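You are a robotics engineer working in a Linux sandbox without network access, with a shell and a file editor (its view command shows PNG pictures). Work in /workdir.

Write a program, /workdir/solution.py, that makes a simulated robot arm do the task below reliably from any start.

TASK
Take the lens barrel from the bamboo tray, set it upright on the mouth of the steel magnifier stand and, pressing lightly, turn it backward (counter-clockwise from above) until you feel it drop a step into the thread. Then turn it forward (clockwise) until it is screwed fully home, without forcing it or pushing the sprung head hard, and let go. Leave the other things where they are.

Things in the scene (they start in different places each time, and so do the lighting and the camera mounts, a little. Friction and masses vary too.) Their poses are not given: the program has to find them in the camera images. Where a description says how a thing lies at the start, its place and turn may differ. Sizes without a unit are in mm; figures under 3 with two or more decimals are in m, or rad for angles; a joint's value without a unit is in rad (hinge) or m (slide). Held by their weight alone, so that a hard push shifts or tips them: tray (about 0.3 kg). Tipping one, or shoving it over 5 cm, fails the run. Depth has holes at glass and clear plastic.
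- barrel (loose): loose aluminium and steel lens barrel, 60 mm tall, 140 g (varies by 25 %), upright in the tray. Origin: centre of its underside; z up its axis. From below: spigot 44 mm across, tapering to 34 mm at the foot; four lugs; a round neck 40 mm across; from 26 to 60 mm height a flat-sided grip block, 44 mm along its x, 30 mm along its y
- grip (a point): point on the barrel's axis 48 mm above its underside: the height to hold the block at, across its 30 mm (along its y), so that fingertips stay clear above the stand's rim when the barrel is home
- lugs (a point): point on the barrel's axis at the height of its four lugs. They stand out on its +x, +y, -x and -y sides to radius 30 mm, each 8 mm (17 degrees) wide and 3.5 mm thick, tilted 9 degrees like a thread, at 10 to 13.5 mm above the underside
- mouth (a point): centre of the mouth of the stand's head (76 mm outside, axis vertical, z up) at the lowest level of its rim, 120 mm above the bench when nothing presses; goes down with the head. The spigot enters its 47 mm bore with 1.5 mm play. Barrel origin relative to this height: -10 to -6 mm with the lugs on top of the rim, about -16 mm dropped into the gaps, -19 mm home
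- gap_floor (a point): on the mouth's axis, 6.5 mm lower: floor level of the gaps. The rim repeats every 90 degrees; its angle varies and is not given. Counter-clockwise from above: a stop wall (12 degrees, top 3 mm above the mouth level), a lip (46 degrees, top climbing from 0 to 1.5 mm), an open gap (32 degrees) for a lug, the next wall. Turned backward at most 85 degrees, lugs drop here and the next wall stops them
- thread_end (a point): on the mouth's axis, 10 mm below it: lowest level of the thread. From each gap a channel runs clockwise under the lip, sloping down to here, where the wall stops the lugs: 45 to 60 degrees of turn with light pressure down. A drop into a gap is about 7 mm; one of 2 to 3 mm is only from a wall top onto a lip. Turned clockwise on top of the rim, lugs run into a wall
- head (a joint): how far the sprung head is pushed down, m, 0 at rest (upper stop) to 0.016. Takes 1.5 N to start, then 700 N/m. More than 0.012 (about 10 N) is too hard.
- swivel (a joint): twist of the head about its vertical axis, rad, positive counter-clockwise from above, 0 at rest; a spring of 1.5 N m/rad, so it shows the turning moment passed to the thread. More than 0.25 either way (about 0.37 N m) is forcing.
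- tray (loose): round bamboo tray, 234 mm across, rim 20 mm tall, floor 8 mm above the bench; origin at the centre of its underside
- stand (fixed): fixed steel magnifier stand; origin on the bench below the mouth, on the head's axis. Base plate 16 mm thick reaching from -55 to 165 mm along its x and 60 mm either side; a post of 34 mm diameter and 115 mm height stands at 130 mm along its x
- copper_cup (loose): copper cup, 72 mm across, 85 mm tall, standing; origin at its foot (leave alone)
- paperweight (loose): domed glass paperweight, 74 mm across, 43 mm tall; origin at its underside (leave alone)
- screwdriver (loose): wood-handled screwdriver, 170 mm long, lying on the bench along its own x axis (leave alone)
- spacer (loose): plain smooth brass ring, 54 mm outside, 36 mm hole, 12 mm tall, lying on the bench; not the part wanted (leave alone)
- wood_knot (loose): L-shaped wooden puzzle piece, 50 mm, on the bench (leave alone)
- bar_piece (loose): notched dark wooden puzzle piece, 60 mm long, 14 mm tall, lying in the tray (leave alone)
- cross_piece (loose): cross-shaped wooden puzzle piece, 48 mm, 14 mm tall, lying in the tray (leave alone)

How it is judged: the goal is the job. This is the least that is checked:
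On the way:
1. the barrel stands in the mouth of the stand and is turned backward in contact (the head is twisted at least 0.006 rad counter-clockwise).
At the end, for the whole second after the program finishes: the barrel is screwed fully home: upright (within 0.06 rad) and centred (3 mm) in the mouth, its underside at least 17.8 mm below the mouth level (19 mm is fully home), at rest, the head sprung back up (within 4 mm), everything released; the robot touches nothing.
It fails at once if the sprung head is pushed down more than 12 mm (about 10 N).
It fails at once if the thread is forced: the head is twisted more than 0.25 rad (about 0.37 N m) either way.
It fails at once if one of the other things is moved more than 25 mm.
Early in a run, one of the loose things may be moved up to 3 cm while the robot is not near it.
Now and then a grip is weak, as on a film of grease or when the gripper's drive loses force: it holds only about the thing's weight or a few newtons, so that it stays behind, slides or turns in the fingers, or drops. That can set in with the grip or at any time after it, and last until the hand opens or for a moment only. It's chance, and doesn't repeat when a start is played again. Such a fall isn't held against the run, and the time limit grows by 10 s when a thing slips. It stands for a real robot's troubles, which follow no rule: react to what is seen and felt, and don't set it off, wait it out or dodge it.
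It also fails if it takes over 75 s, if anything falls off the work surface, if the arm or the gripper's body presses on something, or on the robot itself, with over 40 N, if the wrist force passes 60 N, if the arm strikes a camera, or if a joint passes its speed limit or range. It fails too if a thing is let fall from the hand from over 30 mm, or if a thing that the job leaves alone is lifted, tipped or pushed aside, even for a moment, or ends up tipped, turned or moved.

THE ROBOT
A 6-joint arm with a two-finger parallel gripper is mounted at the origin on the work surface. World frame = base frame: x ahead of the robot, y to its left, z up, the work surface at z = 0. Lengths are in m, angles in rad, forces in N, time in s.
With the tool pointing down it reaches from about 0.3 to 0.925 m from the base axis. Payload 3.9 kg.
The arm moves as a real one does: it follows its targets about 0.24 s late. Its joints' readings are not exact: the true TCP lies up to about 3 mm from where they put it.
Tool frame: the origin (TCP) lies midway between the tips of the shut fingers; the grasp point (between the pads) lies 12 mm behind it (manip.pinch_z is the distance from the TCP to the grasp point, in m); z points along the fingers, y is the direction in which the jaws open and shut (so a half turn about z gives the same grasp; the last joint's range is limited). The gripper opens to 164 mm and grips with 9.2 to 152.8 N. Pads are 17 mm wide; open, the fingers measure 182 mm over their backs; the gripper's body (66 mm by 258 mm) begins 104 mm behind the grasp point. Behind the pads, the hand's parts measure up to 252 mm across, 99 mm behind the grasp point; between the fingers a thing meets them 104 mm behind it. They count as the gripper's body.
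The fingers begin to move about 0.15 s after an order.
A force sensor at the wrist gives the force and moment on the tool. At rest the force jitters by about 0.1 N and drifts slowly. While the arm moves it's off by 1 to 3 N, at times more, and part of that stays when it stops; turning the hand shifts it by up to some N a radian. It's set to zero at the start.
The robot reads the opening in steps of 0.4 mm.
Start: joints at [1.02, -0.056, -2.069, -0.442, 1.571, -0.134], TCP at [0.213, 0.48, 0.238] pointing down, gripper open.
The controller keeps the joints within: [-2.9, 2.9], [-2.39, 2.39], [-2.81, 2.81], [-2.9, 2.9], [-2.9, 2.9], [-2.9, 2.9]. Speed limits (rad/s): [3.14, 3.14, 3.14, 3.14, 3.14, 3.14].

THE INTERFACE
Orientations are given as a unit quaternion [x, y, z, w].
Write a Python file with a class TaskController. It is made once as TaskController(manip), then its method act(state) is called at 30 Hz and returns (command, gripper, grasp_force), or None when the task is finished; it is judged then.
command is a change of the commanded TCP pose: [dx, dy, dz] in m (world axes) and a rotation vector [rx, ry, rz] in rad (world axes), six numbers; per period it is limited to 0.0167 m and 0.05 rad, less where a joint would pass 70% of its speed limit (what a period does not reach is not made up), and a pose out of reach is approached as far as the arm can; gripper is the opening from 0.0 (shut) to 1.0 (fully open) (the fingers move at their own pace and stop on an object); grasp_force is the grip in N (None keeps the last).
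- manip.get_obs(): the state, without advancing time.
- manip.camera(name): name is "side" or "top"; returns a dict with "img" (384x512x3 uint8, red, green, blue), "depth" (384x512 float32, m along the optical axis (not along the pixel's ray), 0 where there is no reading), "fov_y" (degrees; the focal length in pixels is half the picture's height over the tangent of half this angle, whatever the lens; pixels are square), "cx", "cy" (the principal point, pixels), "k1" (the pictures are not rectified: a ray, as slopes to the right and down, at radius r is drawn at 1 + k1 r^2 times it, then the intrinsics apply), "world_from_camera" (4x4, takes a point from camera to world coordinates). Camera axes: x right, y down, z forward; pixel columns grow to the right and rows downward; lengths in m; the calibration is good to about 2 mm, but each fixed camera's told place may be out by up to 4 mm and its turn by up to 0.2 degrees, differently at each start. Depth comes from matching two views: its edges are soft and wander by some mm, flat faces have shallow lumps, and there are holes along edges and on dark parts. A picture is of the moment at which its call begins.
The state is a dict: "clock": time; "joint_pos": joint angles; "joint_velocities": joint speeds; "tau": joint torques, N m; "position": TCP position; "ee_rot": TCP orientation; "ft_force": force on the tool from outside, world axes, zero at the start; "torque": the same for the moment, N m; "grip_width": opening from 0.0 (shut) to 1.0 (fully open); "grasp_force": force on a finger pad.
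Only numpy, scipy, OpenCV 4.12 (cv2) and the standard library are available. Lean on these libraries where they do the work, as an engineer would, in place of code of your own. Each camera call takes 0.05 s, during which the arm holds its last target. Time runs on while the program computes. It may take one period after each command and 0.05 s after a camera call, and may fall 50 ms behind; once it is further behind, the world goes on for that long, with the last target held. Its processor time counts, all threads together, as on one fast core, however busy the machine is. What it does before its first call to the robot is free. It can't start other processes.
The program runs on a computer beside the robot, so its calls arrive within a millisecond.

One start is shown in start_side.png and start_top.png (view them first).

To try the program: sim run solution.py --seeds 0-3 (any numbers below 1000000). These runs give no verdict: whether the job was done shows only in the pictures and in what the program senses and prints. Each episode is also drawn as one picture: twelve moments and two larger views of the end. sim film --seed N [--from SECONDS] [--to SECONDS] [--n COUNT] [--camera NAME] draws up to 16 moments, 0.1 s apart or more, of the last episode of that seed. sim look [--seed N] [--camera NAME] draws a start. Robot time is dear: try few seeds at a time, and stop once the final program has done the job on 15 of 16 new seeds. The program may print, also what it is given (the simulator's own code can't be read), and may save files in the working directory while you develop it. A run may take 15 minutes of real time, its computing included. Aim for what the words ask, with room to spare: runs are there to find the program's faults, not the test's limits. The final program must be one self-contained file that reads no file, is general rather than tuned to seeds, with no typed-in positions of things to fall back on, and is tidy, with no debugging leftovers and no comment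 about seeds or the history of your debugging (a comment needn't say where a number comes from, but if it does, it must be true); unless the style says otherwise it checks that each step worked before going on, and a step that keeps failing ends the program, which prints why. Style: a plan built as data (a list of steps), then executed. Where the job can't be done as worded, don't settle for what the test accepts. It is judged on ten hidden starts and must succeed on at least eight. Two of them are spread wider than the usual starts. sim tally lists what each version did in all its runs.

```bash
cd /workdir; ls -la; sim --help; nproc; python3 -V
```

View /workdir/start_side.png

View /workdir/start_top.png

```text
total 556
drwxr-xr-x  3 agent agent   4096 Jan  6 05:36 .
drwxr-xr-x 23 root  root    4096 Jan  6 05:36 ..
drwxr-xr-x  2 agent agent   4096 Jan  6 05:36 pics
-rw-r--r--  1 agent agent 261490 Jan  1  1970 start_side.png
-rw-r--r--  1 agent agent 291239 Jan  1  1970 start_top.png
usage: sim [-h] {run,look,film,tally} ...

positional arguments:
  {run,look,film,tally}

options:
  -h, --help            show this help message and exit
4
Python 3.13.15
```

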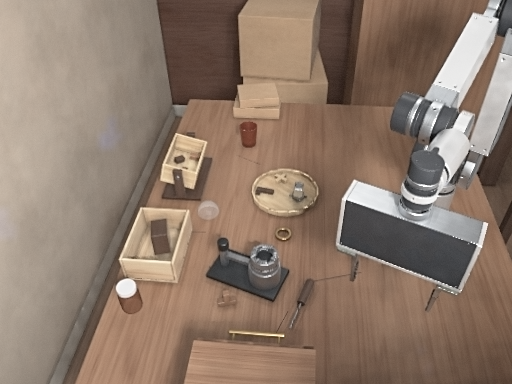

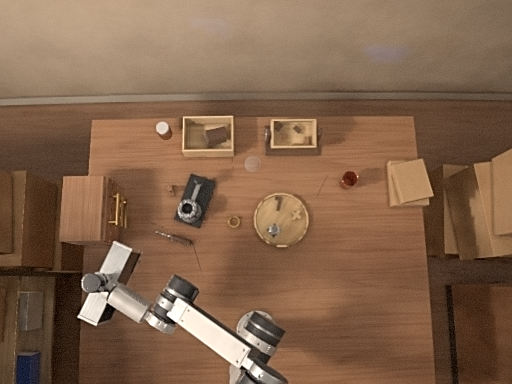

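```bash
cd /workdir; sim run --help; sim look --help; sim film --help; sim tally; ls pics; python3 -c "import matplotlib; print(1)"; python3 -c "import PIL; print(1)"
mkdir -p data
cat > grab.py <<'E'
import numpy as np, pickle, os, time
class TaskController:
    def __init__(s, manip):
        s.m=manip
        d={'obs':manip.get_obs()}
        for n in ('side','top'):
            d[n]=[manip.camera(n) for _ in range(4)]
        print(d['obs'], manip.pinch_z, [a for a in dir(manip) if a[0]!='_'])
        for n in ('side','top'):
            print({k:v for k,v in d[n][0].items() if k not in('img','depth')})
        pickle.dump(d,open('/workdir/data/g_%d.pkl'%time.time_ns(),'wb'))
    def act(s,state):
        return None
E
time sim run grab.py --seeds 0; ls data pics
```

```text
usage: sim run [-h] [--seeds SEEDS] [--film] program

positional arguments:
  program

options:
  -h, --help     show this help message and exit
  --seeds SEEDS
  --film
usage: sim look [-h] [--seed SEED] [--camera CAMERA]

options:
  -h, --help       show this help message and exit
  --seed SEED
  --camera CAMERA
usage: sim film [-h] [--seed SEED] [--from START] [--to STOP] [--n N]
                [--camera CAMERA]

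options:
  -h, --help       show this help message and exit
  --seed SEED
  --from START
  --to STOP
  --n N
  --camera CAMERA
no runs yet
1
seed 0: ran (1.7 s)
  peaks (forces smoothed over 0.04 s; joint_speed as a share of its limit): {'wrist_N': 0.03, 'joint_speed': 0.0}
  printed:
    {'clock': 0.0, 'joint_pos': array([ 1.01977255, -0.05624459, -2.06949136, -0.4413673 ,  1.5707987 ,
           -0.13427116]), 'joint_velocities': array([ 0.00090359, -0.00083942, -0.00048409,  0.00055332, -0.00081861,
            0.00018688]), 'tau': array([ 1.08759343e-02, -3.10389004e+01,  2.95649455e+01, -7.81524302e+00,
            6.28196260e-03,  5.66585503e-03]), 'position': array([0.21235764, 0.47971047, 0.23805244]), 'ee_rot': array([ 8.38090910e-01,  5.45530323e-01, -4.89860485e-04,  2.30949031e-04]), 'ft_force': array([0., 0., 0.]), 'torque': array([-5.19305724e-05, -7.30679744e-04,  4.41995776e-04]), 'grasp_force': 0.0, 'grip_width': 0.9994879921979763} 0.0115 ['MotionError', 'camera', 'get_obs', 'pinch_z']
    {'fov_y': 45.822561448131296, 'cx': 259.631981806988, 'cy': 201.15480899202248, 'k1': -0.0844210191113613, 'world_from_camera': array([[-0.98891467, -0.10647859,  0.10348957,  0.41074375],
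           [-0.14777511,  0.63769171, -0.75598399,  1.10254717],
           [ 0.01450167, -0.76289684, -0.64635757,  1.03006447],
           [ 0.        ,  0.        ,  0.        ,  1.        ]])}
    {'fov_y': 49.53546964114339, 'cx': 254.19096174350557, 'cy': 197.22435468716765, 'k1': -0.08062627162853049, 'world_from_camera': array([[-5.86617348e-03, -9.81051189e-01,  1.93659890e-01,
             2.27415818e-01],
           [-9.99982640e-01,  5.64784390e-03, -1.67947876e-03,
             9.72463408e-03],
           [ 5.53893802e-04, -1.93666381e-01, -9.81067289e-01,
             1.77521541e+00],
           [ 0.00000000e+00,  0.00000000e+00,  0.00000000e+00,
             1.00000000e+00]])}
1 run
data:
g_1799213799087142818.pkl

pics:
Traceback (most recent call last):
  File "<string>", line 1, in <module>
    import matplotlib; print(1)
    ^^^^^^^^^^^^^^^^^
ModuleNotFoundError: No module named 'matplotlib'

real	0m3.739s
user	0m0.025s
sys	0m0.000s
```

```bash
cd /workdir; sim run grab.py --seeds 1-9 | grep -E "^seed"; i=0; for f in $(ls data/g_*); do mv $f data/s$i.pkl; i=$((i+1)); done; ls data pics
cat > viz.py <<'E'
import numpy as np, pickle, cv2
def cloud(c, depth=None):
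    d=c['depth'] if depth is None else depth
    h,w=d.shape; f=h/2/np.tan(np.radians(c['fov_y'])/2)
    u,v=np.meshgrid(np.arange(w),np.arange(h))
    xd=(u-c['cx'])/f; yd=(v-c['cy'])/f
    x,y=xd.copy(),yd.copy()
    for _ in range(8):
        s=1+c['k1']*(x*x+y*y); x,y=xd/s,yd/s
    P=np.stack([x*d,y*d,d],-1); T=c['world_from_camera']
    return P@T[:3,:3].T+T[:3,3]
def proj(c,P):
    T=c['world_from_camera']; p=(np.asarray(P)-T[:3,3])@T[:3,:3]
    f=192/np.tan(np.radians(c['fov_y'])/2)
    x=p[...,0]/p[...,2]; y=p[...,1]/p[...,2]; s=1+c['k1']*(x*x+y*y)
    return np.stack([c['cx']+f*x*s,c['cy']+f*y*s],-1)
def load(i): return pickle.load(open(f'data/s{i}.pkl','rb'))
if __name__=='__main__':
    for n in('side','top'):
        ims=[load(i)[n][0]['img'][:,:,::-1] for i in range(1,10)]
        cv2.imwrite(f'{n}9.png',np.vstack([np.hstack(ims[i*3:i*3+3]) for i in range(3)]))
    d=load(0); rows=[]
    for n,(x0,y0,x1,y1) in(('side',(195,160,335,310)),('top',(170,130,310,280))):
        c=d[n][0]; z=cloud(c)[...,2]
        zz=cv2.applyColorMap(np.clip((z+.01)/.15*255,0,255).astype('u1'),cv2.COLORMAP_TURBO); zz[c['depth']==0]=0
        rows.append(np.hstack([cv2.resize(c['img'][y0:y1,x0:x1,::-1],None,fx=5,fy=5,interpolation=cv2.INTER_CUBIC),cv2.resize(zz[y0:y1,x0:x1],None,fx=5,fy=5,interpolation=cv2.INTER_NEAREST)]))
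        D=np.stack([k['depth'] for k in d[n]])[:,y0:y1,x0:x1]; ok=(D>0).all(0); print(np.median(D.std(0)[ok]), np.median(z[y0:y1,x0:x1]))
    cv2.imwrite('z.png',np.vstack(rows))
E
python3 viz.py
```

View /workdir/z.png

View /workdir/side9.png

View /workdir/top9.png

```text
seed 1: ran (1.7 s)
seed 2: ran (1.7 s)
seed 3: ran (1.7 s)
seed 4: ran (1.7 s)
seed 5: ran (1.7 s)
seed 6: ran (1.7 s)
seed 7: ran (1.7 s)
seed 8: ran (1.7 s)
seed 9: ran (1.7 s)
data:
s0.pkl
s1.pkl
s2.pkl
s3.pkl
s4.pkl
s5.pkl
s6.pkl
s7.pkl
s8.pkl
s9.pkl

pics:
0.0030782826 -0.00011596275513914289
0.003991172 0.006497551598613427
```

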